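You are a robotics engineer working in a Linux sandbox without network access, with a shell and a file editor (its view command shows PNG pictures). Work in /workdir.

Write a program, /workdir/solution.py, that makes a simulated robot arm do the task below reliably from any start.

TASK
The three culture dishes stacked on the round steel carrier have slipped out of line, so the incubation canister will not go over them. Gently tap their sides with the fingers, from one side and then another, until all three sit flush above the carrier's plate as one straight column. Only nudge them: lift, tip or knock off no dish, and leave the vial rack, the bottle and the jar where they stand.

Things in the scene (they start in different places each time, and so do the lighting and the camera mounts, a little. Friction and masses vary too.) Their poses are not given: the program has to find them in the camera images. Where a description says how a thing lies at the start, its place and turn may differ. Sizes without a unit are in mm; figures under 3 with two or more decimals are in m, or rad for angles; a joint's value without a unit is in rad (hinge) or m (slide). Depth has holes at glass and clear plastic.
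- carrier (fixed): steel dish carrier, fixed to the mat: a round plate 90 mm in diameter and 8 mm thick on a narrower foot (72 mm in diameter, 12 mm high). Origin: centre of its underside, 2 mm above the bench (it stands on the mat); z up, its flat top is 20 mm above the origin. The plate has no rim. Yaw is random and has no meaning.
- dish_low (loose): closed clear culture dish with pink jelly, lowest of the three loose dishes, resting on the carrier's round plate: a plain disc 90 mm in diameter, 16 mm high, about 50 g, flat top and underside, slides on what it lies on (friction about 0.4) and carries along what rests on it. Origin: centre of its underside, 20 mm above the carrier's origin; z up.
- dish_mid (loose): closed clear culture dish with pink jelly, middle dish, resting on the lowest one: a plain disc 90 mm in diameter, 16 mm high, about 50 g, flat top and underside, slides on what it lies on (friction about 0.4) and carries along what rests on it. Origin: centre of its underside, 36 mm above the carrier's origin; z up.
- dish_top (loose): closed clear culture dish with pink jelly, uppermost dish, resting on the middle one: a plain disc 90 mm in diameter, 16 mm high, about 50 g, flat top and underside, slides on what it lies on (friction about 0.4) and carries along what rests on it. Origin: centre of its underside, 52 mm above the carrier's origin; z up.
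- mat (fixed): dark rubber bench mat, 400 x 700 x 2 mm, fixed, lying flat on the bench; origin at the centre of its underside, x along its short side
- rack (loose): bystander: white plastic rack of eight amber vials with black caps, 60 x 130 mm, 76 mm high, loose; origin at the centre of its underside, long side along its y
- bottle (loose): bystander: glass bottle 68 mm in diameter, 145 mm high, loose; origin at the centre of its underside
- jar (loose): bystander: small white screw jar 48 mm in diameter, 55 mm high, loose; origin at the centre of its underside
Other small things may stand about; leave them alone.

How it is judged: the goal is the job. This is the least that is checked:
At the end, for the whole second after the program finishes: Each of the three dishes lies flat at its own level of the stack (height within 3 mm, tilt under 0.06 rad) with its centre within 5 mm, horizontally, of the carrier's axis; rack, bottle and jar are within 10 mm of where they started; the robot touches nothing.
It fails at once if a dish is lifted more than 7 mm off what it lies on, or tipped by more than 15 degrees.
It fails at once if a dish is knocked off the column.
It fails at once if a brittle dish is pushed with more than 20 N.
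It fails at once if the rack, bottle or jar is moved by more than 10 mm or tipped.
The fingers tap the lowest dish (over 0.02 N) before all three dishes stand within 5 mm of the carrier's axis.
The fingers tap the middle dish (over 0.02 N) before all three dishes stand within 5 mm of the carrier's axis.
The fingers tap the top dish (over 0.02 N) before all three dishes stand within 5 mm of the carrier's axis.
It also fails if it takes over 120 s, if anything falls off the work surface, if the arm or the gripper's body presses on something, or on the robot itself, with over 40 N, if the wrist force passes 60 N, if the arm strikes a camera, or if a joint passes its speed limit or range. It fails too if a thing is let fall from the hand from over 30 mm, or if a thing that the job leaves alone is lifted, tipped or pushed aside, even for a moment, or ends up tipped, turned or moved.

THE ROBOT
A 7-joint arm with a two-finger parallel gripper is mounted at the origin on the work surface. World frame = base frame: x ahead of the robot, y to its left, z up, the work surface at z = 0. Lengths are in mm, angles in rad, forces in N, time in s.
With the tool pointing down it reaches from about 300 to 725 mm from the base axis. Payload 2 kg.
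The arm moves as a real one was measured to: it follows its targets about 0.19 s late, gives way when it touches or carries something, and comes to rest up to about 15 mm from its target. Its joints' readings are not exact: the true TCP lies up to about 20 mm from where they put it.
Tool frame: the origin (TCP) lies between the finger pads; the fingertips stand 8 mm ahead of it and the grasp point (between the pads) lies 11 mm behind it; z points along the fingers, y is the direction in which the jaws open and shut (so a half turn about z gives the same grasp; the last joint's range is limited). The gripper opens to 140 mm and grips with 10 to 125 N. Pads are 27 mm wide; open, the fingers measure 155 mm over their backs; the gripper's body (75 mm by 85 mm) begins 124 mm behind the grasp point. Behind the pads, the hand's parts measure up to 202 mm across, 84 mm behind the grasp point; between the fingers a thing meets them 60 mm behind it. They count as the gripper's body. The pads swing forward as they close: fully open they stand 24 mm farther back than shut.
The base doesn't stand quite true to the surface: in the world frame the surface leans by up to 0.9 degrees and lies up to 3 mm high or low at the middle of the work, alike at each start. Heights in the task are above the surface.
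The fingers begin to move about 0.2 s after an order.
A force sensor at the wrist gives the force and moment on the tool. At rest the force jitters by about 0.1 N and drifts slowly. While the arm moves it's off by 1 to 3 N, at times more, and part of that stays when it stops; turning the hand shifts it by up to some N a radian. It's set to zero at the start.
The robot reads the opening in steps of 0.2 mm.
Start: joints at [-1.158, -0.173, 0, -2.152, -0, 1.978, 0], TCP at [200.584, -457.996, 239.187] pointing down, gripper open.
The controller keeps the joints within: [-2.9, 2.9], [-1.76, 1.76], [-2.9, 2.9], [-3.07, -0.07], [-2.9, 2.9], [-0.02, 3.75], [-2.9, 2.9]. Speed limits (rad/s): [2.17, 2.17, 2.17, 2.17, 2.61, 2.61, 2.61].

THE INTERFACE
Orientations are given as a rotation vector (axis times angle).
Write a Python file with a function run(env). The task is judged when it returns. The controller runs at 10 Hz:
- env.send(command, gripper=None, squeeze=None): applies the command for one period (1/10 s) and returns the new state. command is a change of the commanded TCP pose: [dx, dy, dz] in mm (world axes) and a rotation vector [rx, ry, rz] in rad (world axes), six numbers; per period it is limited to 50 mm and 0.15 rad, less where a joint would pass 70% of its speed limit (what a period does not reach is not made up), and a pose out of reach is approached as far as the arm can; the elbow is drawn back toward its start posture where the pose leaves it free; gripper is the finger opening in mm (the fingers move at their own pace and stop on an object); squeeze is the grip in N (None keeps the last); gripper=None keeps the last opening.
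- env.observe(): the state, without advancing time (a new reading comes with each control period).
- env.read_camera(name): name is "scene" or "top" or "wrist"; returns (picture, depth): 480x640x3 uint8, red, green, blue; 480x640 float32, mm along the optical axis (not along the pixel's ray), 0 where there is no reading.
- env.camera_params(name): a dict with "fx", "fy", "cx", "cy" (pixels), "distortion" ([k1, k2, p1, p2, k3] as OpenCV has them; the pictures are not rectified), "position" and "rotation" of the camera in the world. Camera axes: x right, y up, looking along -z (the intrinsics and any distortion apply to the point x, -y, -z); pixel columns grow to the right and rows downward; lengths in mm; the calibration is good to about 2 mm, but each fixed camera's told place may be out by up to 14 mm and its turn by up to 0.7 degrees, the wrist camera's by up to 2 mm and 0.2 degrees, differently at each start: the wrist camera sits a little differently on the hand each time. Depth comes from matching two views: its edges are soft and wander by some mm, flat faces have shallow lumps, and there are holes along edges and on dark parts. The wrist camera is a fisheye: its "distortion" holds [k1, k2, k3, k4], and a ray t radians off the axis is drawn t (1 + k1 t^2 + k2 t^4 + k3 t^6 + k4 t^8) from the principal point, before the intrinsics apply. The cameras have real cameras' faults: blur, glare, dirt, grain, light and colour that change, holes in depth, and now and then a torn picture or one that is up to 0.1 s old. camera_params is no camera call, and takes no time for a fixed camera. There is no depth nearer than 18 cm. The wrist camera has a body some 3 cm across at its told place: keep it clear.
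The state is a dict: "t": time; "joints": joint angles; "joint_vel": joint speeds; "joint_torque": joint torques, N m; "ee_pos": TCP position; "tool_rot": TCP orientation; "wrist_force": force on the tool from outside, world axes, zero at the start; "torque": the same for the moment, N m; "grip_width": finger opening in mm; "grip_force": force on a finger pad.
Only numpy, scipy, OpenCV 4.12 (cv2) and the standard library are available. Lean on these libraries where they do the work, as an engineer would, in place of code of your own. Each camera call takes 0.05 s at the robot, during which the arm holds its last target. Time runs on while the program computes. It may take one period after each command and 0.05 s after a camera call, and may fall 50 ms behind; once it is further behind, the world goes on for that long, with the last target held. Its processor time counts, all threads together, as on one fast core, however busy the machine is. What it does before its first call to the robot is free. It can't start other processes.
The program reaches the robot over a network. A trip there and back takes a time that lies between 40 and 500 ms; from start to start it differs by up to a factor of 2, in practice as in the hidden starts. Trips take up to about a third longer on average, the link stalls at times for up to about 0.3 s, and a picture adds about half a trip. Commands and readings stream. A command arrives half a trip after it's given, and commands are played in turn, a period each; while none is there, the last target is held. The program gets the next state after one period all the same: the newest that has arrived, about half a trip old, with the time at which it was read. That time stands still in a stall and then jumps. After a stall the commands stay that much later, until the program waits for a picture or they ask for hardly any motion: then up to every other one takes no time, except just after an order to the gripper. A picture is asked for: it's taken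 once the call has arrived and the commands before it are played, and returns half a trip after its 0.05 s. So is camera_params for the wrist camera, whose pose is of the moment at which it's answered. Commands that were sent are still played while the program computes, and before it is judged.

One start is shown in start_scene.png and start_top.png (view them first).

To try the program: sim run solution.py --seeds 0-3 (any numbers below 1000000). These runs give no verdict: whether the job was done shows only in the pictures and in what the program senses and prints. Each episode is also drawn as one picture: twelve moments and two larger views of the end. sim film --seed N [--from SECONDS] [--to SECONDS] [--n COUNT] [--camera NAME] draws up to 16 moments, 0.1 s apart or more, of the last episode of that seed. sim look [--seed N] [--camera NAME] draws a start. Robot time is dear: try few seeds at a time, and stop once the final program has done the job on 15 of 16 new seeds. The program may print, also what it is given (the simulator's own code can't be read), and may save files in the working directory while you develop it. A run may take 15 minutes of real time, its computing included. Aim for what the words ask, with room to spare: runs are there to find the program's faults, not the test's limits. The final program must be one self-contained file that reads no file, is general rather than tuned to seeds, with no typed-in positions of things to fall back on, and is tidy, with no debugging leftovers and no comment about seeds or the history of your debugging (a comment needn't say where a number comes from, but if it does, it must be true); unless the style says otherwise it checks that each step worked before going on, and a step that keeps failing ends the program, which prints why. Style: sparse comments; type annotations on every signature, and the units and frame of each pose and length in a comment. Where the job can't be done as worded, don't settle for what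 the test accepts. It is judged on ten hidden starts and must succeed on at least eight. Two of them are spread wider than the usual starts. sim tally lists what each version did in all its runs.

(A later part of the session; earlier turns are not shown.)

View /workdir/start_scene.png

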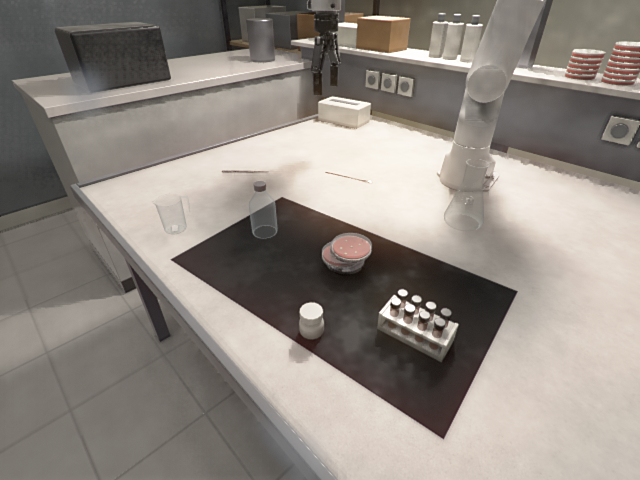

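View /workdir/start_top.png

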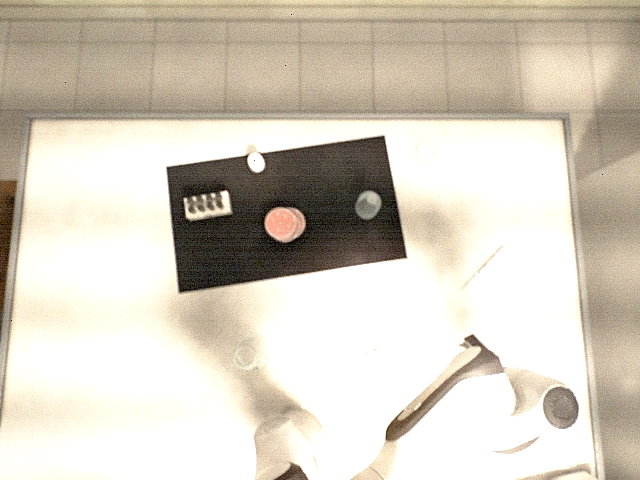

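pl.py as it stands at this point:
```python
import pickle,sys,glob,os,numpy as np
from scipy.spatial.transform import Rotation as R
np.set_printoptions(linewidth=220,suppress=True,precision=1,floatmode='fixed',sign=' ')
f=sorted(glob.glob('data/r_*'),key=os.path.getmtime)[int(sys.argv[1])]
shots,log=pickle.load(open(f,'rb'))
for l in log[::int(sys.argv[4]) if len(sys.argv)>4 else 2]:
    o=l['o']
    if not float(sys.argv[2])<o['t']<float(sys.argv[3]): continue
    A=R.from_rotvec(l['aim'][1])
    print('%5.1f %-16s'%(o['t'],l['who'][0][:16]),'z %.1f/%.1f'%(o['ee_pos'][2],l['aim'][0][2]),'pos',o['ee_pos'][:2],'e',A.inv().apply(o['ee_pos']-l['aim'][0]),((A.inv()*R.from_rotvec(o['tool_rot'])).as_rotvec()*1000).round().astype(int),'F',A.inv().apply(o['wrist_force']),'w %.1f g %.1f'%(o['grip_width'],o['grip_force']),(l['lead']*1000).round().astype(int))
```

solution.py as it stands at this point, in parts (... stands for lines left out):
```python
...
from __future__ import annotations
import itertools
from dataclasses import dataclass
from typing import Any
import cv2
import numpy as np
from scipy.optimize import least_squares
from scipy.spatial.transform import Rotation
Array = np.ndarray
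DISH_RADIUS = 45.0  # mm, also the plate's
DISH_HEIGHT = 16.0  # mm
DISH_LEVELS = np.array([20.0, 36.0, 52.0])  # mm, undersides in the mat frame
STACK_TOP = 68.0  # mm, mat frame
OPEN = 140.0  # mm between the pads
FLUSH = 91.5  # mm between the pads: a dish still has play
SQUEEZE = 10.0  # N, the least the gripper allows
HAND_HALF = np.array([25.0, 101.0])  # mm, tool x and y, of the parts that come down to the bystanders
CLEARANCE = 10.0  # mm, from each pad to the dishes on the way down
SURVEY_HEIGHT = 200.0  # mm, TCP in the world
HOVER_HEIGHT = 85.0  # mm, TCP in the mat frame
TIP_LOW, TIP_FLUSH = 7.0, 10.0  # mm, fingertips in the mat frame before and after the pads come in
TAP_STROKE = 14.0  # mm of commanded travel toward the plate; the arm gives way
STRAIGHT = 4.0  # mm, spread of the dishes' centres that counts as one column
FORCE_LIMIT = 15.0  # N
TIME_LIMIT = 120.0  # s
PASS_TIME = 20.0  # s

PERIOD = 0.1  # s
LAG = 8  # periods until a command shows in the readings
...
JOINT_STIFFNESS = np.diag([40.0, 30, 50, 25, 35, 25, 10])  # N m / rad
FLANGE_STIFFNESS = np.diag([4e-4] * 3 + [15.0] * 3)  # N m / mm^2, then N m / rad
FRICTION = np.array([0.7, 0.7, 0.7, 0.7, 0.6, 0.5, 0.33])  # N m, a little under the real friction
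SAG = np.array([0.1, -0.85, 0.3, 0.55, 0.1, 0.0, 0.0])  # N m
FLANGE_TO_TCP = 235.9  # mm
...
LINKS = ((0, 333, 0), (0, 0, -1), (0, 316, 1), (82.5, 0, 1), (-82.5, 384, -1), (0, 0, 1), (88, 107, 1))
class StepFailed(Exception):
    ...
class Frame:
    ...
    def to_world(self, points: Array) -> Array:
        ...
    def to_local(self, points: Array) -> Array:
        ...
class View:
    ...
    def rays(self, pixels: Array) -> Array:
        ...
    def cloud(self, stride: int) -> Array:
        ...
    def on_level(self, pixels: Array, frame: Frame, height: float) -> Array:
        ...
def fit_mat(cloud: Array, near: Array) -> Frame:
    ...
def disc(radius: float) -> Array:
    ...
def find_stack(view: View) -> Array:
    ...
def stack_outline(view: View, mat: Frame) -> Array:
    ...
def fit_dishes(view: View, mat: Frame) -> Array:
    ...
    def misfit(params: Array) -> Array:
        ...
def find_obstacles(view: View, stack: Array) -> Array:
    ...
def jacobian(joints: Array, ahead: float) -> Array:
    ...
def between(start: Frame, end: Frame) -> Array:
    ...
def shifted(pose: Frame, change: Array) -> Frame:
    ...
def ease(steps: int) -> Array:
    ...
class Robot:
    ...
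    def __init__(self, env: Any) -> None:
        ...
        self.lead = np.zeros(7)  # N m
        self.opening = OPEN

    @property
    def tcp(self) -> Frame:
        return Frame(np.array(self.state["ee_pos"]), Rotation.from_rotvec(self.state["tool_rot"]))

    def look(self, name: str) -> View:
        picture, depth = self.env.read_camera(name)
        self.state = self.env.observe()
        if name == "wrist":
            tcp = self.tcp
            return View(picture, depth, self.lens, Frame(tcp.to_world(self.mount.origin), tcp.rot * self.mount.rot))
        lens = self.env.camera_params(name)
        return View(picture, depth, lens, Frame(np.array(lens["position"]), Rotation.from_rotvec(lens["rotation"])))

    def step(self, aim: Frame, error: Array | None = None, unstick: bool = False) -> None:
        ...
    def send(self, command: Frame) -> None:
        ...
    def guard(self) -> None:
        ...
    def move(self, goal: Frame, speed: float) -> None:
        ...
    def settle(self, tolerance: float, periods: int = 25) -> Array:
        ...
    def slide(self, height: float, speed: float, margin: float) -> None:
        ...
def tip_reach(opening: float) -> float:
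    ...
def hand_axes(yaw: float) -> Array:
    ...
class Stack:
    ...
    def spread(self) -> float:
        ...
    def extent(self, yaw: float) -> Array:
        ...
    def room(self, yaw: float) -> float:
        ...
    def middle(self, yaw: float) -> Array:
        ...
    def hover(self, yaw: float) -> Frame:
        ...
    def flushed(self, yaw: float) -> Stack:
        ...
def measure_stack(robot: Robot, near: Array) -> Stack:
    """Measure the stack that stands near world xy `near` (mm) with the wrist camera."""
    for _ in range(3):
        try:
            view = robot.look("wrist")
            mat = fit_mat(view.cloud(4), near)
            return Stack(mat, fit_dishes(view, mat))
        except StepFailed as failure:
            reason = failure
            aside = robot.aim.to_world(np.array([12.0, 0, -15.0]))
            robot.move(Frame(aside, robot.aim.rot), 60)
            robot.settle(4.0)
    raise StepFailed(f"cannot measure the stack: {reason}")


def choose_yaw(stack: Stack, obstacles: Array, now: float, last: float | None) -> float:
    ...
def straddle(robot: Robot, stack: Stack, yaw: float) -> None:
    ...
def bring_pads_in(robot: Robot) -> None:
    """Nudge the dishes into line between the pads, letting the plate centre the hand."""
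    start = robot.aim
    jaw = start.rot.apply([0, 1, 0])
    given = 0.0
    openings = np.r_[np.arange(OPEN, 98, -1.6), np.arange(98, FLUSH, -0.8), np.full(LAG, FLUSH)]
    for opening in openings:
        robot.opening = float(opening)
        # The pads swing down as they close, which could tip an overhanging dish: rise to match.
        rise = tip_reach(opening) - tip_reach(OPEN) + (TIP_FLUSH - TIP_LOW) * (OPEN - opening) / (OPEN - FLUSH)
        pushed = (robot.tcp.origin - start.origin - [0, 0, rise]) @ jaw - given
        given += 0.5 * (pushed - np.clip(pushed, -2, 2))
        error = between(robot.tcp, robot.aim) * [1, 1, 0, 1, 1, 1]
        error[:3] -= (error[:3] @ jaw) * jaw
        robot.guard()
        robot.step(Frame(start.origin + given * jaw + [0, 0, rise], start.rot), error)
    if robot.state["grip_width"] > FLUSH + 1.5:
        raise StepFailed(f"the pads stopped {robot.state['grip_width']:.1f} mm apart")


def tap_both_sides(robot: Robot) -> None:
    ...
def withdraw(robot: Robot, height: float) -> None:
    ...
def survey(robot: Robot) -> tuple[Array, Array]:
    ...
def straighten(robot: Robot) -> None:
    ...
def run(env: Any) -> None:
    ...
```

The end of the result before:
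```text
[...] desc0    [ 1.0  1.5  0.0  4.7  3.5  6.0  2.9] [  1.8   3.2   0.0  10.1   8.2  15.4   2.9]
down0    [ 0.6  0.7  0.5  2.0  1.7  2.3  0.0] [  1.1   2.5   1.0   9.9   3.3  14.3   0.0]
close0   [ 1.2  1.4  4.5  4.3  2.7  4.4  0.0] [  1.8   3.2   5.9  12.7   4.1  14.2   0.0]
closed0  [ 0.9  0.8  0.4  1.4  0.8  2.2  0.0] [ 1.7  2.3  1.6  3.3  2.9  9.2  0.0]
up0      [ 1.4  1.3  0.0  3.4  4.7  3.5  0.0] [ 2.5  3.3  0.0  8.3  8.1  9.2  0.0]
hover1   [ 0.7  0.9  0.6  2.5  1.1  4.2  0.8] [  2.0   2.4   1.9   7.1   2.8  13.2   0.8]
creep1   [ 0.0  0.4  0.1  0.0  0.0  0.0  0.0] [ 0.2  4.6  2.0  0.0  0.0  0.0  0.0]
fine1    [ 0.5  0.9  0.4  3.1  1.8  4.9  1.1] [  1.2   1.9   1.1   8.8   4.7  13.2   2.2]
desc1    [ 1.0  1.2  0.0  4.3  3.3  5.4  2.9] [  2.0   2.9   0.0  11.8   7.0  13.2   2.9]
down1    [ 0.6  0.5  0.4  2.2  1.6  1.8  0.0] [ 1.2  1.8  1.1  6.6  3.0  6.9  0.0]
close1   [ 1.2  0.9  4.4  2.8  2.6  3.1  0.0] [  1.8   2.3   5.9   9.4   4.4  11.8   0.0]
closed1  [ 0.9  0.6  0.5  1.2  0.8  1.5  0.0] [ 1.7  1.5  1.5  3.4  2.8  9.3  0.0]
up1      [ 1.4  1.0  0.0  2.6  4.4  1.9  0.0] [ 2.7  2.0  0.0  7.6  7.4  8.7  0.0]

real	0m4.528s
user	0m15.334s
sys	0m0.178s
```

```bash
cd /workdir; python3 - <<'E'
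s=open('solution.py').read()
s=s.replace('''            view = robot.look("wrist")
''','''            view = robot.look("wrist")
            if robot.speed > 12:
                raise StepFailed("the hand was still moving")
''')
s=s.replace('''    def look(self''','''    @property
    def speed(self) -> float:
        """TCP speed, mm/s."""
        return float(np.linalg.norm(jacobian(self.state["joints"], FLANGE_TO_TCP)[:3] @ self.state["joint_vel"]))

    def look(self''')
s=s.replace("TAP_STROKE = 14.0","TAP_STROKE = 11.0").replace("np.clip(pushed, -2, 2)","np.clip(pushed, -1, 1)")
open('solution.py','w').write(s)
E
cat solution.py wrap.txt > dev.py; sim run dev.py --seeds 0; python3 pl.py -1 9 50
```

```text
seed 0: ran (110.45 s, 0.77 s of it while the program computed)
  peaks (forces smoothed over 0.04 s; joint_speed as a share of its limit): {'wrist_N': 6.57, 'joint_speed': 0.46}
  printed:
    10.1 s: dishes 28.9 mm out of line
      dbg [-11.5  16.7   5.8  -6.4  -0.4  21. ] 0.4 11.0 [597.2  58.9  10.3]
      tap: travel 2.3 mm, force 6.9 N
    27.8 s: dishes 13.7 mm out of line
      dbg [-5.9 -2.6  6.9  2.4  4.4  2.9] -1.21 18.1 [596.6  65.   10.1]
      tap: travel 2.1 mm, force 5.9 N
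    45.0 s: dishes 4.6 mm out of line
      dbg [ 1.5 -1.1  2.7  3.3  2.5  0.7] 0.37 23.2 [596.9  65.5   9.9]
    pass broken off: the pads stopped 93.3 mm apart
    57.1 s: dishes 5.2 mm out of line
      dbg [-0.7 -0.9  1.7  3.7  0.8  0.7] 0.37 23.3 [599.   66.6  10.1]
      tap: travel 2.3 mm, force 7.0 N
    74.1 s: dishes 5.2 mm out of line
      dbg [-1.9 -2.6  3.3 -2.7  0.2 -1.7] -1.2 22.6 [599.5  68.   10.1]
      tap: travel 2.1 mm, force 6.5 N
    91.3 s: dishes 1.4 mm out of line
      dbg [-2.  -0.3 -2.4 -0.5 -1.1 -0. ] 0.37 25.0 [600.2  65.4  10. ]
      tap: travel 2.3 mm, force 7.5 N
    107.9 s: dishes 2.6 mm out of line
      dbg [-0.3  1.3  1.4 -0.6  0.7  0.6] 0.37 23.8 [598.4  65.1   9.8]
    The dishes stand in one column over the plate.
seed 0 drawn, picture: /workdir/pics/film_6_0.png
1 run
 10.2 move             z 94.5/95.2 pos [ 595.5   57.9] e [-0.4  4.7  0.9] [-10  -6  -4] F [-3.6  0.7 -0.1] w 140.1 g 0.0 [-252 -795  768 -700 -461  527  -85]
 10.4 move             z 94.5/95.1 pos [ 595.6   57.8] e [-1.4  9.0  0.8] [-11 -10  -4] F [-3.4  0.8 -0.0] w 140.1 g 0.0 [ 700 -795  768 -700  150  527  330]
 10.6 settle           z 94.5/95.1 pos [ 595.6   57.8] e [-1.4  9.0  0.8] [-11 -10  -4] F [-3.5  0.8 -0.1] w 140.1 g 0.0 [ 700 -795  768 -700  150  527  330]
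 10.8 settle           z 94.5/95.1 pos [ 595.6   57.9] e [-1.4  9.0  0.8] [-11 -10  -4] F [-3.6  0.9 -0.0] w 140.1 g 0.0 [ 700 -795  768 -700  150  527  330]
 11.1 settle           z 94.3/95.1 pos [ 595.4   62.8] e [ 0.3  4.4  0.9] [-8 -6 -7] F [-3.4  0.6  0.8] w 140.1 g 0.0 [ 700 -795  768 -700  150  527  330]
 11.2 settle           z 94.2/95.1 pos [ 594.7   67.4] e [ 1.5 -0.1  0.9] [-5 -4 -8] F [-3.5 -0.3  0.7] w 140.1 g 0.0 [ 700 -795  768 -700  150  527  330]
 11.4 settle           z 94.3/95.1 pos [ 594.3   68.2] e [ 1.5 -1.0  0.8] [-5 -4 -6] F [-3.7  0.7  0.7] w 140.1 g 0.0 [-348 -857  672 -731  630  541   47]
 11.6 settle           z 94.3/95.1 pos [ 594.4   67.4] e [ 1.2 -0.2  0.8] [-5 -4 -4] F [-3.6  0.5  0.1] w 140.1 g 0.0 [-755 -912  582 -759  688  553 -330]
 11.8 slide            z 94.3/93.0 pos [ 594.4   67.4] e [ 1.3 -0.2 -1.3] [-6 -4 -3] F [-3.5  0.5  0.2] w 140.1 g 0.0 [-814  134  451 -807  564  567 -245]
 12.0 slide            z 94.3/86.9 pos [ 594.4   67.5] e [ 1.5 -0.1 -7.4] [-6 -4 -3] F [-3.2  0.6  0.4] w 140.1 g 0.0 [-811  700  204 -856  121  581  -13]
 12.2 slide            z 94.3/77.4 pos [ 594.1   68.4] e [  1.8  -0.7 -16.9] [ 0 -3  5] F [-3.0  0.6  0.3] w 140.1 g 0.0 [-750  700 -134 -904 -592  595  330]
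 12.5 slide            z 94.3/65.2 pos [ 594.1   66.6] e [  1.4   1.4 -29.1] [ 4 -1  5] F [-3.4  0.0  0.0] w 140.1 g 0.0 [-577  700 -450 -946 -617  609  330]
 12.6 slide            z 93.2/51.5 pos [ 593.9   66.0] e [  1.4   2.3 -41.6] [ 3  0  5] F [-3.3  0.1 -0.3] w 140.1 g 0.0 [-315  700 -700 -981 -653  620  330]
 12.9 slide            z 87.3/37.5 pos [ 592.9   65.4] e [  0.5   2.7 -49.7] [ 1  1  5] F [-3.4  0.3 -0.3] w 140.1 g 0.0 [ -49  700 -700 -993 -684  623  330]
 13.1 slide            z 77.9/24.5 pos [ 592.6   64.7] e [ -0.0   3.3 -53.3] [ 1  1  5] F [-2.6  0.3 -0.1] w 140.1 g 0.0 [ 203  712 -700 -967 -705  618  330]
 13.3 slide            z 65.2/13.5 pos [ 592.3   64.5] e [ -0.4   3.3 -51.6] [ 1  1  5] F [-3.8 -0.2  0.3] w 140.1 g 0.0 [ 445  729 -700 -926 -724  612  330]
 13.4 slide            z 53.3/5.6 pos [ 592.0   64.7] e [ -0.6   2.9 -47.7] [ 2  1  5] F [-3.6 -0.5 -0.4] w 140.1 g 0.0 [ 661  745 -700 -879 -746  608  330]
 13.7 slide            z 39.6/1.5 pos [ 592.0   65.3] e [ -0.8   2.1 -38.1] [ 2  1  4] F [-3.9  0.6  0.5] w 140.1 g 0.0 [ 759  760 -700 -829 -774  607  330]
 13.9 settle           z 26.6/1.0 pos [ 591.7   65.9] e [ -1.1   1.0 -25.6] [ 3  0  2] F [-3.8  0.1  0.1] w 140.1 g 0.0 [ 802  767 -682 -803 -789  605  330]
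 14.0 settle           z 21.3/1.0 pos [ 592.0   66.1] e [ -0.9   0.7 -20.4] [ 3  1  2] F [-4.2 -0.0 -1.3] w 140.1 g 0.0 [ 802  767 -682 -803 -789  605  330]
 14.3 settle           z 9.0/1.0 pos [ 592.2   66.7] e [-0.8 -0.2 -8.1] [ 3  1  2] F [-3.4  0.6  0.5] w 140.1 g 0.0 [ 802  767 -682 -803 -789  605  330]
 14.5 settle           z 2.7/1.0 pos [ 592.1   67.0] e [-0.9 -0.7 -1.8] [ 3  0  1] F [-3.2  0.7  0.0] w 140.1 g 0.0 [ 802  767 -682 -803 -789  605  330]
 14.7 settle           z 1.0/1.0 pos [ 592.2   67.0] e [-1.0 -0.7 -0.1] [ 3  0  1] F [-3.5  0.7  0.3] w 140.1 g 0.0 [ 812  777 -685 -439 -801  609  331]
 14.9 bring_pads_in    z 1.1/1.0 pos [ 592.3   66.9] e [-0.8 -0.5 -0.1] [ 2  0  0] F [-3.5  0.6  0.2] w 140.1 g 0.0 [ 838  781 -680  -60 -820  613  333]
 15.1 bring_pads_in    z 1.1/2.4 pos [ 592.4   66.7] e [-0.9 -0.4  1.3] [ 1  0  0] F [-3.4  0.6  0.1] w 140.1 g 0.0 [ 842 -220 -625   -7 -771 -123  302]
 15.3 bring_pads_in    z 1.1/3.8 pos [ 592.4   66.6] e [-1.0 -0.4  2.7] [ 0  0  0] F [-3.4  0.7  0.1] w 140.1 g 0.0 [ 839 -700 -575   47 -720 -500  271]
 15.4 bring_pads_in    z 1.1/5.2 pos [ 592.4   66.5] e [-1.0 -0.3  4.1] [ 0  0  0] F [-3.5  0.6  0.1] w 140.1 g 0.0 [ 830 -700 -529  102 -668 -500  241]
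 15.6 bring_pads_in    z 1.1/6.5 pos [ 592.5   66.4] e [-1.0 -0.3  5.4] [ 0  0  0] F [-3.6  0.8  0.3] w 140.1 g 0.0 [ 818 -700 -486  156 -615 -500  212]
 15.8 bring_pads_in    z 1.1/7.8 pos [ 592.5   66.5] e [-1.0 -0.4  6.6] [-1  0  0] F [-3.3  0.6  0.1] w 138.5 g 0.0 [ 801 -700 -446  209 -561 -500  183]
 16.1 bring_pads_in    z 1.5/9.0 pos [ 592.7   66.8] e [-0.8 -0.6  7.4] [-1  0 -1] F [-3.3  0.6  0.1] w 133.7 g 0.0 [ 778 -700 -412  260 -504 -500  157]
 16.3 bring_pads_in    z 2.7/10.2 pos [ 592.8   66.8] e [-0.6 -0.6  7.4] [-1  1 -1] F [-3.4  0.7  0.1] w 130.7 g 0.0 [ 751 -700 -383  308 -448 -506  131]
 16.4 bring_pads_in    z 3.7/11.3 pos [ 592.9   66.8] e [-0.6 -0.6  7.6] [-2  1 -1] F [-3.9  0.5 -0.0] w 128.8 g 0.0 [ 721 -700 -357  359 -391 -514  107]
 16.6 bring_pads_in    z 5.2/12.4 pos [ 593.0   66.8] e [-0.5 -0.5  7.2] [-2  1 -1] F [-3.2  0.4  0.3] w 125.6 g 0.0 [ 690 -700 -333  411 -334 -522   83]
 16.8 bring_pads_in    z 6.5/13.5 pos [ 593.2   66.8] e [-0.3 -0.4  7.0] [-2  1 -1] F [-3.2  0.3  0.3] w 122.4 g 0.0 [ 655 -700 -311  463 -278 -532   59]
 17.0 bring_pads_in    z 7.4/14.6 pos [ 593.3   66.8] e [-0.1 -0.4  7.2] [-2  1 -1] F [-3.4  0.7  0.5] w 119.8 g 0.0 [ 618 -700 -294  511 -221 -541   35]
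 17.1 bring_pads_in    z 8.5/15.6 pos [ 593.5   66.8] e [ 0.0 -0.3  7.0] [-2  1 -1] F [-3.6  0.5 -2.0] w 117.0 g 1.2 [ 579 -700 -278  557 -166 -550   12]
 17.5 bring_pads_in    z 10.4/16.6 pos [ 593.5   67.1] e [ 0.2 -0.5  6.1] [-2  0 -1] F [-3.1  0.3  0.6] w 111.4 g 0.4 [ 537 -700 -266  599 -110 -557  -10]
 17.6 bring_pads_in    z 11.3/16.9 pos [ 593.5   67.1] e [ 0.2 -0.5  5.6] [-2  0 -1] F [-3.8 -0.5 -1.3] w 108.9 g 1.6 [ 499 -700 -272  608  -75 -561  -18]
 17.9 bring_pads_in    z 12.4/17.4 pos [ 593.7   67.1] e [ 0.3 -0.5  5.0] [-2 -1 -2] F [-3.4  0.4  0.3] w 105.1 g 0.7 [ 458 -702 -276  621  -36 -562  -29]
 18.1 bring_pads_in    z 13.4/17.8 pos [ 593.8   67.1] e [ 0.5 -0.4  4.5] [-2 -1 -1] F [-3.4  0.1  0.0] w 102.1 g 0.3 [ 414 -705 -282  628    4 -562  -39]
 18.3 bring_pads_in    z 14.4/18.3 pos [ 593.9   67.1] e [ 0.6 -0.3  3.9] [-2 -1 -1] F [-3.6  0.1 -0.1] w 98.9 g 0.4 [ 367 -709 -290  632   45 -560  -50]
 18.4 bring_pads_in    z 14.8/18.6 pos [ 594.0   67.1] e [ 0.6 -0.2  3.8] [-2 -1 -1] F [-3.2  0.3  0.2] w 98.1 g 0.5 [ 321 -715 -305  622   79 -557  -57]
 18.7 bring_pads_in    z 15.4/18.6 pos [ 594.0   67.0] e [ 0.6 -0.1  3.2] [-3 -1 -1] F [-3.5  0.3 -0.5] w 95.7 g 0.8 [ 276 -721 -325  596  104 -554  -58]
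 18.9 bring_pads_in    z 15.9/18.6 pos [ 594.1   66.9] e [ 0.7  0.0  2.7] [-3 -1 -1] F [-3.4  0.0 -0.6] w 94.1 g 0.8 [ 230 -727 -345  569  129 -551  -61]
 19.1 bring_pads_in    z 16.4/18.6 pos [ 594.1   66.8] e [ 0.7  0.1  2.2] [-3 -1 -1] F [-3.6  0.4 -0.5] w 92.7 g 0.8 [ 183 -734 -365  542  155 -548  -63]
 19.2 tap_both_sides   z 16.8/18.6 pos [ 594.2   66.7] e [ 0.7  0.3  1.8] [-3 -1 -1] F [-3.2  0.2  0.6] w 91.7 g 0.3 [ 159 -737 -376  529  169 -546  -65]
 19.4 tap_both_sides   z 16.8/18.6 pos [ 594.2   66.6] e [ 0.7  0.3  1.8] [-3 -1 -1] F [-3.2  0.2  0.6] w 91.5 g 0.5 [ 159 -737 -376  529  169 -546  -65]
 19.7 tap_both_sides   z 16.8/18.6 pos [ 594.2   66.6] e [ 0.7  0.4  1.8] [-3 -1 -1] F [-3.1  0.1  0.5] w 91.5 g 0.5 [ 159 -737 -376  529  169 -546  -65]
 19.9 tap_both_sides   z 16.8/18.6 pos [ 594.2   66.4] e [ 0.6  0.5  1.8] [-3 -1 -1] F [-3.3  0.2  0.5] w 91.5 g 0.5 [ 159 -737 -376  529  169 -546  -65]
 20.0 tap_both_sides   z 16.8/18.6 pos [ 594.3   66.0] e [ 0.5  1.0  1.8] [-3 -1  0] F [-3.1  0.0  0.4] w 91.5 g 0.4 [ 159 -737 -376  529  169 -546  -65]
 20.2 tap_both_sides   z 16.8/18.6 pos [ 594.3   65.1] e [ 0.3  1.8  1.8] [-3 -2  3] F [-2.7 -1.7  1.3] w 91.5 g 1.0 [ 159 -737 -376  529  169 -546  -65]
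 20.4 tap_both_sides   z 16.8/18.6 pos [ 594.2   65.0] e [ 0.1  1.8  1.8] [-2 -2  6] F [-2.3 -2.3  2.0] w 91.5 g 1.4 [ 159 -737 -376  529  169 -546  -65]
 20.7 tap_both_sides   z 16.8/18.6 pos [ 594.1   64.9] e [ 0.0  1.9  1.9] [ 0 -1  8] F [-1.9 -2.6  2.9] w 91.5 g 1.5 [ 159 -737 -376  529  169 -546  -65]
 20.8 tap_both_sides   z 16.8/18.6 pos [ 594.1   64.9] e [-0.0  1.9  1.9] [ 0 -1  8] F [-2.0 -2.5  2.6] w 91.5 g 1.5 [ 159 -737 -376  529  169 -546  -65]
 21.0 tap_both_sides   z 16.7/18.6 pos [ 594.1   65.2] e [ 0.0  1.6  1.9] [ 0 -2  7] F [-3.0 -0.4  1.0] w 91.5 g 0.4 [ 159 -737 -376  529  169 -546  -65]
 21.3 tap_both_sides   z 16.8/18.6 pos [ 594.0   66.1] e [ 0.3  0.7  1.8] [ 0 -1  6] F [-2.9  1.1  0.2] w 91.5 g 0.1 [ 159 -737 -376  529  169 -546  -65]
 21.4 tap_both_sides   z 16.8/18.6 pos [ 593.8   67.2] e [ 0.6 -0.3  1.7] [ 0 -2  4] F [-3.8  3.7  1.2] w 91.5 g 1.7 [ 159 -737 -376  529  169 -546  -65]
 21.7 tap_both_sides   z 16.8/18.6 pos [ 593.8   67.3] e [ 0.6 -0.4  1.7] [ 0 -2  4] F [-4.0  4.2  1.5] w 91.5 g 2.0 [ 159 -737 -376  529  169 -546  -65]
 21.9 tap_both_sides   z 16.8/18.6 pos [ 593.8   67.2] e [ 0.6 -0.4  1.7] [-1 -2  3] F [-3.9  4.2  1.7] w 91.5 g 2.0 [ 159 -737 -376  529  169 -546  -65]
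 22.0 tap_both_sides   z 16.8/18.6 pos [ 593.8   67.2] e [ 0.6 -0.3  1.7] [-1 -2  4] F [-3.5  3.3  1.6] w 91.5 g 1.6 [ 159 -737 -376  529  169 -546  -65]
 22.1 tap_both_sides   z 16.8/18.6 pos [ 593.8   67.1] e [ 0.6 -0.2  1.7] [-1 -2  4] F [-3.3  2.3  1.7] w 91.5 g 1.1 [ 159 -737 -376  529  169 -546  -65]
 22.4 withdraw         z 16.8/18.6 pos [ 593.9   66.8] e [ 0.5  0.0  1.7] [-1 -2  4] F [-3.0  0.2  0.4] w 91.5 g 0.2 [ 159 -737 -376  529  169 -546  -65]
 22.7 withdraw         z 16.8/18.6 pos [ 593.9   66.8] e [ 0.5  0.0  1.7] [-1 -2  4] F [-3.1  0.3  0.3] w 91.5 g 0.2 [ 159 -737 -376  529  169 -546  -65]
 22.9 move             z 16.8/20.4 pos [ 593.9   66.8] e [ 0.4 -0.1  3.6] [-1 -2  4] F [-2.9  0.2  0.4] w 91.5 g 0.1 [ 144 -737 -345  648  222 -546  -99]
 23.1 move             z 16.9/34.4 pos [ 593.9   66.8] e [ 0.1 -0.5 17.5] [-1 -2  4] F [-3.0  0.3  0.3] w 91.5 g 0.1 [  30 -737 -119  700  600 -546 -330]
 23.3 move             z 16.9/56.9 pos [ 593.9   66.8] e [-0.5 -1.3 40.0] [-1 -2  4] F [-3.3  0.1 -0.2] w 113.8 g 0.0 [-153 -737  247  700  600 -546 -330]
 23.4 move             z 17.2/79.5 pos [ 594.1   66.9] e [-1.0 -2.0 62.2] [-1 -1  4] F [-3.3  0.1  0.0] w 139.9 g 0.0 [-337 -737  612  700  600 -546 -330]
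 23.6 move             z 18.7/93.4 pos [ 594.3   66.8] e [-1.1 -2.3 74.7] [-1 -1  4] F [-3.1  0.3  0.8] w 139.9 g 0.0 [-450 -737  700  700  600 -546 -330]
 23.9 move             z 30.8/95.3 pos [ 595.5   66.7] e [ 0.2 -1.3 64.6] [-2 -1 -6] F [-3.4  0.5  0.4] w 139.9 g 0.0 [   8 -733  217  700  600 -546  330]
 24.1 move             z 48.7/95.3 pos [ 596.2   66.6] e [ 1.3 -0.5 46.6] [ -1  -2 -77] F [-3.5  0.1  1.5] w 139.9 g 0.0 [ 700 -699 -700  700  600 -546  330]
 24.1 move             z 48.7/95.3 pos [ 596.2   66.6] e [ 1.2 -0.7 46.6] [  -1   -2 -212] F [-3.5  0.6  1.5] w 139.9 g 0.0 [ 700 -639 -700  700  600 -546  330]
 24.4 move             z 83.7/95.2 pos [ 596.8   66.7] e [ 3.0 -0.2 11.7] [  -1    1 -399] F [-3.4  1.8 -0.7] w 139.9 g 0.0 [ 700 -582 -700  700  600 -537  330]
 24.5 move             z 93.6/95.2 pos [ 596.4   66.6] e [ 2.9 -0.6  1.7] [   0    2 -622] F [-2.6  2.8 -0.3] w 139.9 g 0.0 [ 700 -548 -700  700  600 -508  330]
 24.7 move             z 96.5/95.2 pos [ 595.5   66.4] e [ 2.1 -0.7 -1.2] [   0    1 -851] F [-2.5  3.0 -0.2] w 139.9 g 0.0 [ 700 -522 -700  697  600 -468  330]
 25.0 move             z 96.4/95.1 pos [ 595.3   66.2] e [ 1.9 -0.9 -1.2] [  -1    1 -974] F [-0.8  3.5  0.5] w 139.9 g 0.0 [ 700 -478 -700  700  600 -455  330]
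 25.2 move             z 96.4/95.1 pos [ 595.4   65.8] e [ 2.0 -1.0 -1.2] [   -2     2 -1032] F [ 0.1  2.8 -0.4] w 139.9 g 0.0 [ 700 -358 -700  700  600 -500  330]
 25.4 move             z 96.5/95.1 pos [ 595.3   65.9] e [ 1.7 -1.4 -1.3] [  -2    3 -980] F [-1.0  2.6  0.5] w 139.9 g 0.0 [ 700 -193 -700  700  600 -500  330]
 25.6 move             z 96.6/95.1 pos [ 595.4   66.0] e [ 1.5 -1.6 -1.4] [  -1    3 -856] F [-0.2  2.4  0.3] w 139.9 g 0.0 [ 700  -75 -700  700  600 -500  330]
 25.8 move             z 96.7/95.1 pos [ 595.4   66.0] e [ 1.4 -1.7 -1.6] [  -1    3 -715] F [-1.1  1.5  0.1] w 139.9 g 0.0 [ 700  -28 -700  700  600 -500  330]
 26.1 settle           z 96.9/95.1 pos [ 595.3   66.0] e [ 1.4 -1.6 -1.7] [  -1    4 -391] F [-0.0  1.1 -0.4] w 139.9 g 0.0 [ 700  -28 -700  700  600 -500  330]
 26.3 settle           z 96.9/95.1 pos [ 595.1   66.1] e [ 1.3 -1.5 -1.8] [  -1    4 -211] F [-0.6  0.9  0.2] w 139.9 g 0.0 [ 700  -28 -700  700  600 -500  330]
 26.5 settle           z 97.0/95.1 pos [ 595.0   66.1] e [ 1.2 -1.4 -1.8] [ -1   4 -84] F [ 0.2  0.3  0.1] w 139.9 g 0.0 [ 700  -28 -700  700  600 -500  330]
 26.6 settle           z 97.0/95.1 pos [ 595.0   66.1] e [ 1.2 -1.4 -1.8] [ -1   4 -33] F [-0.4  0.5  0.1] w 139.9 g 0.0 [ 700  -28 -700  700  600 -500  330]
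 28.1 move             z 96.9/95.1 pos [ 594.8   67.2] e [ 0.0 -1.0 -1.8] [ 3  7 -1] F [-0.1  0.0  0.1] w 139.9 g 0.0 [  -9  700 -464  700  600 -500 -330]
 28.1 settle           z 96.9/95.1 pos [ 594.8   67.2] e [ 0.0 -0.8 -1.8] [ 5  8 -1] F [-0.1 -0.1  0.2] w 139.9 g 0.0 [-246  700 -385  700  600 -500 -330]
 28.4 settle           z 96.9/95.1 pos [ 594.8   67.3] e [-0.0 -0.8 -1.8] [ 5  8 -1] F [-0.2  0.1  0.1] w 139.9 g 0.0 [-246  700 -385  700  600 -500 -330]
 28.4 settle           z 96.9/95.1 pos [ 594.8   67.3] e [-0.0 -0.8 -1.8] [ 5  8 -1] F [-0.2  0.1  0.1] w 139.9 g 0.0 [-246  700 -385  700  600 -500 -330]
 28.8 settle           z 96.1/95.1 pos [ 593.7   66.5] e [ 0.3  0.6 -1.1] [ 1  6  1] F [-0.3 -0.2  0.1] w 139.9 g 0.0 [-246  700 -385  700  600 -500 -330]
< truncated lines 115-118 >
...5] w 139.9 g 0.0 [-538  743   -6 -700  668  501 -378]
 29.8 slide            z 95.5/58.5 pos [ 593.2   66.6] e [  1.0   0.1 -37.0] [ 0  0  3] F [-0.4 -0.1  0.2] w 139.9 g 0.0 [-683  754  157 -700  668  501 -388]
 30.0 slide            z 94.6/44.5 pos [ 592.9   66.7] e [  1.1   0.1 -50.1] [-1 -1  3] F [-0.4 -0.4  0.1] w 139.9 g 0.0 [-700  766  322 -700  663  503 -398]
 30.1 slide            z 90.9/30.8 pos [ 592.9   66.8] e [  1.3  -0.2 -60.1] [-2 -2  3] F [-0.2  0.2 -0.5] w 139.9 g 0.0 [-700  770  475 -700  650  518 -407]
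 30.5 slide            z 76.3/18.7 pos [ 592.8   66.9] e [  1.1  -0.0 -57.6] [-3 -3  3] F [ 0.4 -0.1  0.4] w 139.9 g 0.0 [-700  770  612 -700  633  539 -415]
 30.7 slide            z 63.5/9.1 pos [ 592.7   66.9] e [  1.0   0.1 -54.4] [-3 -3  2] F [-0.0  0.3 -0.1] w 139.9 g 0.0 [-700  768  700 -700  614  565 -420]
 30.8 slide            z 56.6/3.1 pos [ 592.6   66.9] e [  0.9   0.2 -53.6] [-3 -3  2] F [-0.7  0.2 -0.2] w 139.9 g 0.0 [-700  765  712 -700  600  592 -424]
 31.0 slide            z 36.7/1.0 pos [ 592.5   67.3] e [  0.1   0.6 -35.8] [-3 -3  1] F [-0.1 -0.1  0.6] w 139.9 g 0.0 [-697  761  720 -700  600  619 -426]
 31.2 settle           z 24.8/1.0 pos [ 592.6   67.5] e [ -0.4   0.7 -23.8] [-3 -3  0] F [ 0.1 -1.0  0.3] w 139.9 g 0.0 [-697  761  720 -700  600  619 -426]
 31.4 settle           z 13.0/1.0 pos [ 592.8   67.8] e [ -0.9   0.7 -12.1] [-3 -4 -1] F [ 0.1  0.3 -0.2] w 139.9 g 0.0 [-697  761  720 -700  600  619 -426]
 31.6 settle           z 6.7/1.0 pos [ 593.0   67.9] e [-1.1  0.6 -5.7] [-2 -4 -1] F [ 0.2  0.3  0.0] w 139.9 g 0.0 [-697  761  720 -700  600  619 -426]
 31.8 settle           z 1.8/1.0 pos [ 593.3   68.0] e [-1.2  0.4 -0.8] [-2 -4 -1] F [-0.1 -0.4  0.1] w 139.9 g 0.0 [-697  761  720 -700  600  619 -426]
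 32.0 settle           z 1.0/1.0 pos [ 593.5   68.1] e [-1.3  0.2 -0.1] [-1 -5 -1] F [-0.1 -0.2 -0.1] w 139.9 g 0.0 [-259  790  149 -714 -240  640  -17]
 32.2 bring_pads_in    z 1.0/1.7 pos [ 593.5   68.2] e [-1.4  0.1  0.6] [-1 -5  0] F [-0.0 -0.3  0.1] w 139.9 g 0.0 [-248  284  106 -704 -282  285   -9]
 32.4 bring_pads_in    z 1.0/3.1 pos [ 593.5   68.3] e [-1.6  0.2  2.0] [-1 -6  0] F [-0.1 -0.1 -0.1] w 139.9 g 0.0 [-226 -699   54 -676 -338 -423    0]
 32.6 bring_pads_in    z 1.0/4.5 pos [ 593.6   68.4] e [-1.6  0.1  3.4] [-1 -6  0] F [-0.0 -0.1  0.0] w 139.9 g 0.0 [-203 -702    1 -648 -396 -500   10]
 32.8 bring_pads_in    z 1.1/5.8 pos [ 593.7   68.4] e [-1.7  0.0  4.7] [ 0 -6  0] F [-0.0 -0.1 -0.1] w 139.9 g 0.0 [-180 -705  -50 -619 -454 -500   19]
 33.0 bring_pads_in    z 1.1/7.1 pos [ 593.7   68.4] e [-1.7  0.1  6.0] [ 0 -6  0] F [ 0.0 -0.1  0.1] w 138.7 g 0.0 [-155 -707 -100 -590 -512 -500   28]
 33.2 bring_pads_in    z 1.3/8.4 pos [ 593.8   68.4] e [-1.7  0.0  7.1] [ 0 -6  0] F [ 0.0 -0.3 -0.2] w 135.3 g 0.0 [-131 -709 -149 -561 -569 -500   37]
 33.5 bring_pads_in    z 2.4/9.6 pos [ 593.8   68.4] e [-1.7 -0.0  7.2] [ 0 -6  0] F [-0.3 -0.2 -0.1] w 132.1 g 0.0 [-107 -710 -198 -530 -618 -500   47]
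 33.6 bring_pads_in    z 3.5/10.8 pos [ 593.8   68.4] e [-1.7 -0.0  7.2] [ 0 -6  0] F [ 0.0 -0.3  0.3] w 128.8 g 0.0 [ -82 -711 -245 -495 -660 -500   56]
 33.9 bring_pads_in    z 5.3/11.9 pos [ 593.8   68.5] e [-1.7 -0.0  6.6] [ 0 -6  0] F [ 0.2 -0.3 -0.0] w 125.6 g 0.0 [ -58 -711 -292 -456 -702 -500   65]
 34.1 bring_pads_in    z 6.6/13.0 pos [ 593.8   68.4] e [-1.7  0.0  6.4] [ 0 -5 -1] F [ 0.2 -0.2  0.1] w 122.4 g 0.0 [ -35 -711 -338 -413 -744 -500   74]
 34.1 bring_pads_in    z 7.1/14.1 pos [ 593.7   68.3] e [-1.6  0.1  7.0] [ 0 -5 -1] F [ 0.2 -0.1  0.1] w 120.8 g 0.0 [ -16 -712 -384 -369 -781 -500   84]
 34.3 bring_pads_in    z 8.0/15.1 pos [ 593.7   68.2] e [-1.5  0.2  7.1] [ 0 -5 -2] F [-0.1  0.0  0.3] w 117.8 g 0.0 [   0 -713 -430 -326 -815 -500   95]
 34.6 bring_pads_in    z 9.8/16.1 pos [ 593.7   67.9] e [-1.2  0.3  6.3] [ 0 -4 -3] F [ 0.1  0.1  0.0] w 112.8 g 0.0 [  10 -714 -474 -281 -840 -500  108]
 34.8 bring_pads_in    z 10.9/16.7 pos [ 593.7   67.7] e [-1.0  0.3  5.7] [ 0 -3 -4] F [-0.2 -0.2 -0.2] w 109.5 g 0.0 [  12 -715 -514 -253 -856 -500  124]
 35.0 bring_pads_in    z 11.9/17.2 pos [ 593.7   67.6] e [-0.9  0.4  5.2] [-1 -2 -5] F [-0.0 -0.2  0.3] w 106.5 g 0.0 [   7 -717 -553 -231 -864 -500  141]
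 35.2 bring_pads_in    z 12.8/17.6 pos [ 593.6   67.4] e [-0.8  0.5  4.8] [-1 -2 -6] F [ 0.0  0.1 -0.0] w 103.3 g 0.0 [  -1 -719 -592 -208 -866 -500  160]
 35.5 bring_pads_in    z 13.9/18.1 pos [ 593.7   67.3] e [-0.6  0.4  4.2] [ 0 -1 -6] F [ 0.1  0.3  0.3] w 100.1 g 0.0 [ -13 -722 -630 -186 -862 -500  181]
 35.6 bring_pads_in    z 14.7/18.5 pos [ 593.4   67.2] e [-0.6  0.7  3.8] [-1 -1 -7] F [ 0.1  0.2 -0.1] w 98.3 g 0.5 [ -27 -723 -668 -162 -854 -500  202]
 35.8 bring_pads_in    z 14.9/18.6 pos [ 593.2   67.1] e [-0.6  0.9  3.7] [-2 -1 -7] F [ 0.1  0.1  0.2] w 97.3 g 0.3 [ -49 -728 -705 -169 -842 -494  226]
 35.9 bring_pads_in    z 15.1/18.6 pos [ 593.1   67.0] e [-0.5  1.1  3.4] [-2 -1 -8] F [-0.0  0.3  0.4] w 96.5 g 0.2 [ -76 -735 -743 -214 -828 -470  249]
 36.3 bring_pads_in    z 16.0/18.6 pos [ 594.1   67.4] e [-0.5 -0.1  2.5] [-1  0 -7] F [-0.4 -2.3  2.2] w 93.3 g 1.1 [-105 -742 -781 -272 -812 -441  272]
 36.4 bring_pads_in    z 16.3/18.6 pos [ 594.5   67.5] e [-0.5 -0.6  2.2] [ 0  0 -7] F [-0.8 -1.8  1.6] w 92.5 g 1.3 [-129 -744 -817 -272 -797 -437  296]
 36.6 tap_both_sides   z 16.6/18.6 pos [ 594.9   67.7] e [-0.5 -0.9  2.0] [ 1  0 -6] F [-0.7 -2.6  2.2] w 91.5 g 1.9 [-129 -744 -817 -272 -797 -437  296]
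 36.8 tap_both_sides   z 16.6/18.6 pos [ 594.9   67.7] e [-0.5 -0.9  2.0] [ 1  0 -6] F [-0.7 -2.8  2.1] w 91.5 g 1.7 [-129 -744 -817 -272 -797 -437  296]
 37.0 tap_both_sides   z 16.6/18.6 pos [ 594.9   67.7] e [-0.5 -0.9  2.0] [ 1  0 -5] F [-0.7 -2.8  2.0] w 91.5 g 1.7 [-129 -744 -817 -272 -797 -437  296]
 37.2 tap_both_sides   z 16.6/18.6 pos [ 594.9   67.8] e [-0.6 -0.9  2.0] [ 1  0 -4] F [-0.8 -2.6  1.9] w 91.5 g 1.6 [-129 -744 -817 -272 -797 -437  296]
 37.5 tap_both_sides   z 16.6/18.6 pos [ 594.9   67.8] e [-0.6 -0.9  2.0] [ 1  0 -4] F [-0.8 -2.6  2.0] w 91.5 g 1.6 [-129 -744 -817 -272 -797 -437  296]
 37.6 tap_both_sides   z 16.6/18.6 pos [ 594.7   67.7] e [-0.6 -0.8  2.0] [ 1  0 -4] F [-0.5 -4.4  3.1] w 91.5 g 2.3 [-129 -744 -817 -272 -797 -437  296]
 37.7 tap_both_sides   z 16.5/18.6 pos [ 594.6   67.7] e [-0.6 -0.7  2.0] [ 1  0 -4] F [-0.6 -5.4  3.3] w 91.5 g 2.7 [-129 -744 -817 -272 -797 -437  296]
 38.0 tap_both_sides   z 16.5/18.6 pos [ 594.6   67.7] e [-0.6 -0.7  2.1] [ 2  0 -4] F [-0.7 -5.4  3.4] w 91.5 g 2.8 [-129 -744 -817 -272 -797 -437  296]
 38.3 tap_both_sides   z 16.5/18.6 pos [ 594.6   67.8] e [-0.7 -0.7  2.1] [ 2  0 -3] F [-0.3 -5.2  3.4] w 91.5 g 2.7 [-129 -744 -817 -272 -797 -437  296]
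 38.4 tap_both_sides   z 16.6/18.6 pos [ 594.7   67.9] e [-0.7 -0.8  2.0] [ 2  0 -2] F [ 0.1 -4.6  4.0] w 91.5 g 2.3 [-129 -744 -817 -272 -797 -437  296]
 38.6 tap_both_sides   z 17.0/18.6 pos [ 595.1   67.9] e [-0.6 -1.2  1.6] [ 2  1 -2] F [-0.5 -0.1  1.1] w 91.5 g 0.4 [-129 -744 -817 -272 -797 -437  296]
 38.8 tap_both_sides   z 18.6/18.6 pos [ 595.8   67.7] e [-0.1 -1.9  0.0] [ 0  1 -1] F [ 0.0  0.1  0.5] w 91.5 g 0.1 [-129 -744 -817 -272 -797 -437  296]
 39.0 tap_both_sides   z 20.4/18.6 pos [ 596.8   67.7] e [ 0.2 -2.8 -1.8] [-2  1 -1] F [-0.3  0.3  0.6] w 91.5 g 0.3 [-129 -744 -817 -272 -797 -437  296]
 39.2 tap_both_sides   z 20.5/18.6 pos [ 596.8   67.7] e [ 0.2 -2.8 -1.9] [-2  1 -1] F [-0.4  0.4  0.7] w 91.5 g 0.3 [-129 -744 -817 -272 -797 -437  296]
 39.5 tap_both_sides   z 20.5/18.6 pos [ 596.8   67.7] e [ 0.2 -2.8 -1.9] [-2  1 -1] F [-0.5  0.2  0.6] w 91.5 g 0.2 [-129 -744 -817 -272 -797 -437  296]
 39.6 tap_both_sides   z 20.5/18.6 pos [ 596.7   67.6] e [ 0.3 -2.8 -1.9] [-2  1 -1] F [-0.8 -0.0  0.1] w 91.5 g 0.2 [-129 -744 -817 -272 -797 -437  296]
 39.9 withdraw         z 20.2/18.6 pos [ 596.4   66.9] e [ 0.9 -2.2 -1.5] [-3  1  0] F [-0.4 -0.6 -0.2] w 91.5 g 0.2 [-129 -744 -817 -272 -797 -437  296]
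 40.0 withdraw         z 20.1/18.6 pos [ 596.3   66.6] e [ 1.1 -1.9 -1.4] [-3  1  1] F [-0.6 -0.5 -0.1] w 91.5 g 0.1 [-129 -744 -817 -272 -797 -437  296]
 40.2 move             z 20.0/25.9 pos [ 596.2   66.6] e [ 0.9 -1.7  5.9] [-4  1  1] F [-0.5 -0.5 -0.1] w 91.5 g 0.1 [ -87 -744 -817  274 -797 -500  260]
 40.4 move             z 20.0/45.0 pos [ 596.2   66.5] e [ 0.4 -1.2 25.1] [-4  1  1] F [-0.5 -0.5 -0.1] w 91.5 g 0.1 [  22 -744 -817  700 -797 -500  166]
 40.6 move             z 19.6/68.6 pos [ 595.6   66.3] e [-0.2 -0.0 49.1] [-5  1  0] F [-0.4 -0.3 -0.2] w 120.0 g 0.0 [ 156 -744 -817  700 -797 -500   48]
 40.8 move             z 19.3/87.8 pos [ 595.2   66.1] e [-0.6  0.9 68.5] [-5  1  1] F [-0.5 -0.3  0.1] w 139.9 g 0.0 [ 264 -744 -817  700 -797 -500  -51]
 41.0 move             z 20.2/95.1 pos [ 595.5   66.1] e [-0.7  0.7 74.9] [-4  1  1] F [-0.6 -0.4  0.6] w 139.9 g 0.0 [ 305 -744 -817  700 -797 -500  -89]
 41.3 move             z 34.1/95.1 pos [ 596.0   66.1] e [-0.2  0.0 61.0] [-5  1 40] F [ 0.4 -0.3  0.5] w 139.9 g 0.0 [-700 -744  700  660 -797 -470 -330]
 41.5 move             z 58.5/95.1 pos [ 597.2   66.3] e [ 0.9 -1.6 36.7] [ -3   2 153] F [ 0.8 -0.8  1.8] w 139.9 g 0.0 [-700 -744  700  539 -797 -378 -330]
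 41.6 move             z 78.6/95.1 pos [ 597.3   66.7] e [ 1.6 -2.0 16.5] [ -1   2 328] F [ 0.3  0.0  0.1] w 139.9 g 0.0 [-700 -744  700  365 -797 -246 -330]
 41.8 move             z 90.1/95.1 pos [ 596.8   66.9] e [ 1.9 -1.6  5.1] [   0    2  548] F [-0.2 -0.9 -0.4] w 139.9 g 0.0 [-700 -744  700  182 -797 -107 -330]
 42.0 move             z 95.9/95.1 pos [ 596.0   67.2] e [ 1.6 -1.0 -0.8] [   0    2  788] F [ 0.2  0.3 -0.2] w 139.9 g 0.0 [-700 -744  700    0 -797   31 -330]
 42.2 move             z 95.9/95.1 pos [ 595.6   68.3] e [ 1.3 -1.6 -0.8] [  1  -1 937] F [ 0.3 -0.5 -0.3] w 139.9 g 0.0 [-700 -744  700  -42 -797   53 -330]
 42.4 move             z 95.8/95.1 pos [ 595.6   68.7] e [ 1.5 -1.7 -0.7] [   3   -2 1013] F [-0.6  0.2  0.0] w 139.9 g 0.0 [-700 -633  700  195 -797 -154 -330]
 42.6 move             z 95.9/95.1 pos [ 595.6   68.5] e [ 1.8 -1.2 -0.8] [  3  -1 973] F [-0.4  0.7  0.1] w 139.9 g 0.0 [-700 -458  700  506 -797 -422 -330]
 42.8 move             z 95.9/95.1 pos [ 595.7   68.4] e [ 1.9 -0.8 -0.8] [   3    0  862] F [-0.3 -0.1 -0.0] w 139.9 g 0.0 [-700 -332  700  699 -797 -500 -330]
 43.0 move             z 96.0/95.1 pos [ 595.8   68.3] e [ 2.0 -0.7 -0.9] [   4    1  658] F [-1.5 -0.9 -0.2] w 139.9 g 0.0 [-700 -282  700  700 -797 -500 -330]
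 43.2 settle           z 96.2/95.1 pos [ 595.9   68.4] e [ 2.1 -0.7 -1.1] [   4    2  420] F [-2.6 -0.1 -0.1] w 139.9 g 0.0 [-700 -282  700  700 -797 -500 -330]
 43.5 settle           z 96.3/95.1 pos [ 595.9   68.4] e [ 2.2 -0.7 -1.2] [   4    2  221] F [-2.9  0.1  0.7] w 139.9 g 0.0 [-700 -282  700  700 -797 -500 -330]
 43.7 settle           z 96.4/95.1 pos [ 596.0   68.5] e [ 2.2 -0.7 -1.3] [  4   3  88] F [-3.0  0.5 -0.4] w 139.9 g 0.0 [-700 -282  700  700 -797 -500 -330]
 43.9 settle           z 96.4/95.1 pos [ 596.0   68.5] e [ 2.2 -0.7 -1.3] [  4   3  24] F [-3.3  0.4  0.1] w 139.9 g 0.0 [-700 -282  700  700 -797 -500 -330]
 45.2 move             z 96.3/94.9 pos [ 596.1   67.4] e [ 0.5  0.7 -1.4] [ 6 -1  2] F [-3.3  0.8  0.3] w 139.9 g 0.0 [ 126   22  700  601 -797  500  330]
 45.4 settle           z 96.3/94.9 pos [ 596.1   67.4] e [-0.1  0.9 -1.4] [ 7 -2  2] F [-3.4  0.6  0.3] w 139.9 g 0.0 [ 401  123  700  568 -797  500  330]
 45.5 settle           z 96.3/94.9 pos [ 596.1   67.4] e [-0.1  0.9 -1.4] [ 7 -2  2] F [-3.4  0.6  0.3] w 139.9 g 0.0 [ 401  123  700  568 -797  500  330]
 45.8 settle           z 96.3/94.9 pos [ 596.0   67.8] e [ 0.0  0.5 -1.4] [ 7 -2  1] F [-3.4  0.8  0.1] w 139.9 g 0.0 [ 401  123  700  568 -797  500  330]
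 46.0 settle           z 96.3/94.9 pos [ 596.0   70.3] e [ 0.9 -1.7 -1.5] [ 5 -1 -2] F [-3.2  0.5  0.4] w 139.9 g 0.0 [ 401  123  700  568 -797  500  330]
 46.2 settle           z 96.3/94.9 pos [ 596.1   71.0] e [ 1.2 -2.4 -1.5] [ 4 -1 -3] F [-3.4  0.6  0.1] w 139.9 g 0.0 [ 371  143  403 -162 -812  509  335]
 46.4 slide            z 96.3/92.8 pos [ 596.2   70.2] e [ 1.1 -1.5 -3.5] [ 3 -2 -2] F [-3.2  0.4  0.2] w 139.9 g 0.0 [ 339  700  281 -700 -834  522  344]
 46.6 slide            z 96.3/86.7 pos [ 596.3   69.8] e [ 1.2 -0.9 -9.6] [ 2 -2 -2] F [-3.3  0.8  0.3] w 139.9 g 0.0 [ 375  700   95 -733 -848  534  350]
 46.8 slide            z 96.3/77.2 pos [ 596.3   69.7] e [  1.5  -0.5 -19.1] [ 1 -2 -2] F [-3.4  0.5  0.1] w 139.9 g 0.0 [ 446  700 -154 -766 -853  547  354]
 47.0 slide            z 96.3/65.0 pos [ 596.4   69.2] e [  1.8   0.3 -31.2] [ 0 -2 -2] F [-3.2  0.3  0.3] w 139.9 g 0.0 [ 537  700 -449 -799 -850  559  358]
 47.1 slide            z 95.4/51.3 pos [ 596.4   68.5] e [  1.8   1.3 -44.0] [-1 -1 -1] F [-3.3  0.4 -0.3] w 139.9 g 0.0 [ 649  700 -700 -833 -842  569  360]
 47.4 slide            z 91.1/37.4 pos [ 595.5   68.1] e [  1.1   1.7 -53.7] [-2 -1 -1] F [-3.1  0.2 -0.1] w 139.9 g 0.0 [ 700  700 -715 -847 -828  575  359]
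 47.6 slide            z 81.4/24.3 pos [ 595.2   67.9] e [  0.8   2.0 -57.0] [-2 -1 -1] F [-3.5  0.8 -0.4] w 139.9 g 0.0 [ 700  702 -721 -836 -814  579  359]
 47.8 slide            z 68.5/13.3 pos [ 595.0   67.6] e [  0.5   2.1 -55.2] [-1 -1  0] F [-2.9  1.0  0.0] w 139.9 g 0.0 [ 701  709 -716 -813 -801  582  359]
 48.0 slide            z 56.6/5.4 pos [ 594.8   67.5] e [  0.2   2.0 -51.1] [ 0  0  1] F [-2.2  0.3  0.3] w 139.9 g 0.0 [ 713  717 -700 -784 -793  585  359]
 48.2 slide            z 39.5/1.3 pos [ 594.6   67.8] e [ -0.3   1.2 -38.2] [ 0  0  1] F [-3.4  0.8  0.6] w 139.9 g 0.0 [ 734  725 -700 -749 -793  589  357]
 48.4 settle           z 26.8/0.8 pos [ 594.5   67.9] e [ -0.6   0.7 -26.1] [ 1  0  2] F [-2.3  0.7  0.2] w 139.9 g 0.0 [ 743  729 -700 -729 -796  592  356]
 48.6 settle           z 16.5/0.8 pos [ 594.6   68.0] e [ -0.8   0.3 -15.8] [ 1 -1  2] F [-3.7  1.2  0.0] w 139.9 g 0.0 [ 743  729 -700 -729 -796  592  356]
 48.8 settle           z 9.3/0.8 pos [ 595.0   68.1] e [-0.6  0.1 -8.5] [ 1 -1  2] F [-3.2  0.1  0.3] w 139.9 g 0.0 [ 743  729 -700 -729 -796  592  356]
 49.0 settle           z 3.2/0.8 pos [ 595.2   68.1] e [-0.6 -0.0 -2.5] [ 1  0  1] F [-2.7  0.9 -0.1] w 139.9 g 0.0 [ 743  729 -700 -729 -796  592  356]
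 49.2 settle           z 1.3/0.8 pos [ 595.1   68.1] e [-0.7 -0.0 -0.5] [ 1 -1  1] F [-3.6  0.2 -0.0] w 139.9 g 0.0 [ 752  749 -696 -731 -801  596  355]
 49.4 bring_pads_in    z 1.2/0.8 pos [ 595.3   68.0] e [-0.6  0.1 -0.4] [ 0  0  1] F [-3.3  0.3 -0.4] w 139.9 g 0.0 [ 765  760 -687 -720 -808  602  353]
 49.5 bring_pads_in    z 1.2/2.2 pos [ 595.4   67.9] e [-0.6  0.1  1.0] [ 0  0  1] F [-3.3  0.4 -0.2] w 139.9 g 0.0 [ 748 -236 -640 -675 -751 -128  318]
 49.7 bring_pads_in    z 1.2/3.6 pos [ 595.4   67.8] e [-0.7  0.2  2.4] [-1 -1  1] F [-3.3  0.4 -0.1] w 139.9 g 0.0 [ 725 -700 -598 -629 -694 -500  284]
 49.9 bring_pads_in    z 1.2/5.0 pos [ 595.4   67.7] e [-0.7  0.3  3.8] [-1 -1  1] F [-3.1  0.4 -0.1] w 139.9 g 0.0 [ 697 -700 -559 -584 -635 -500  251]
```

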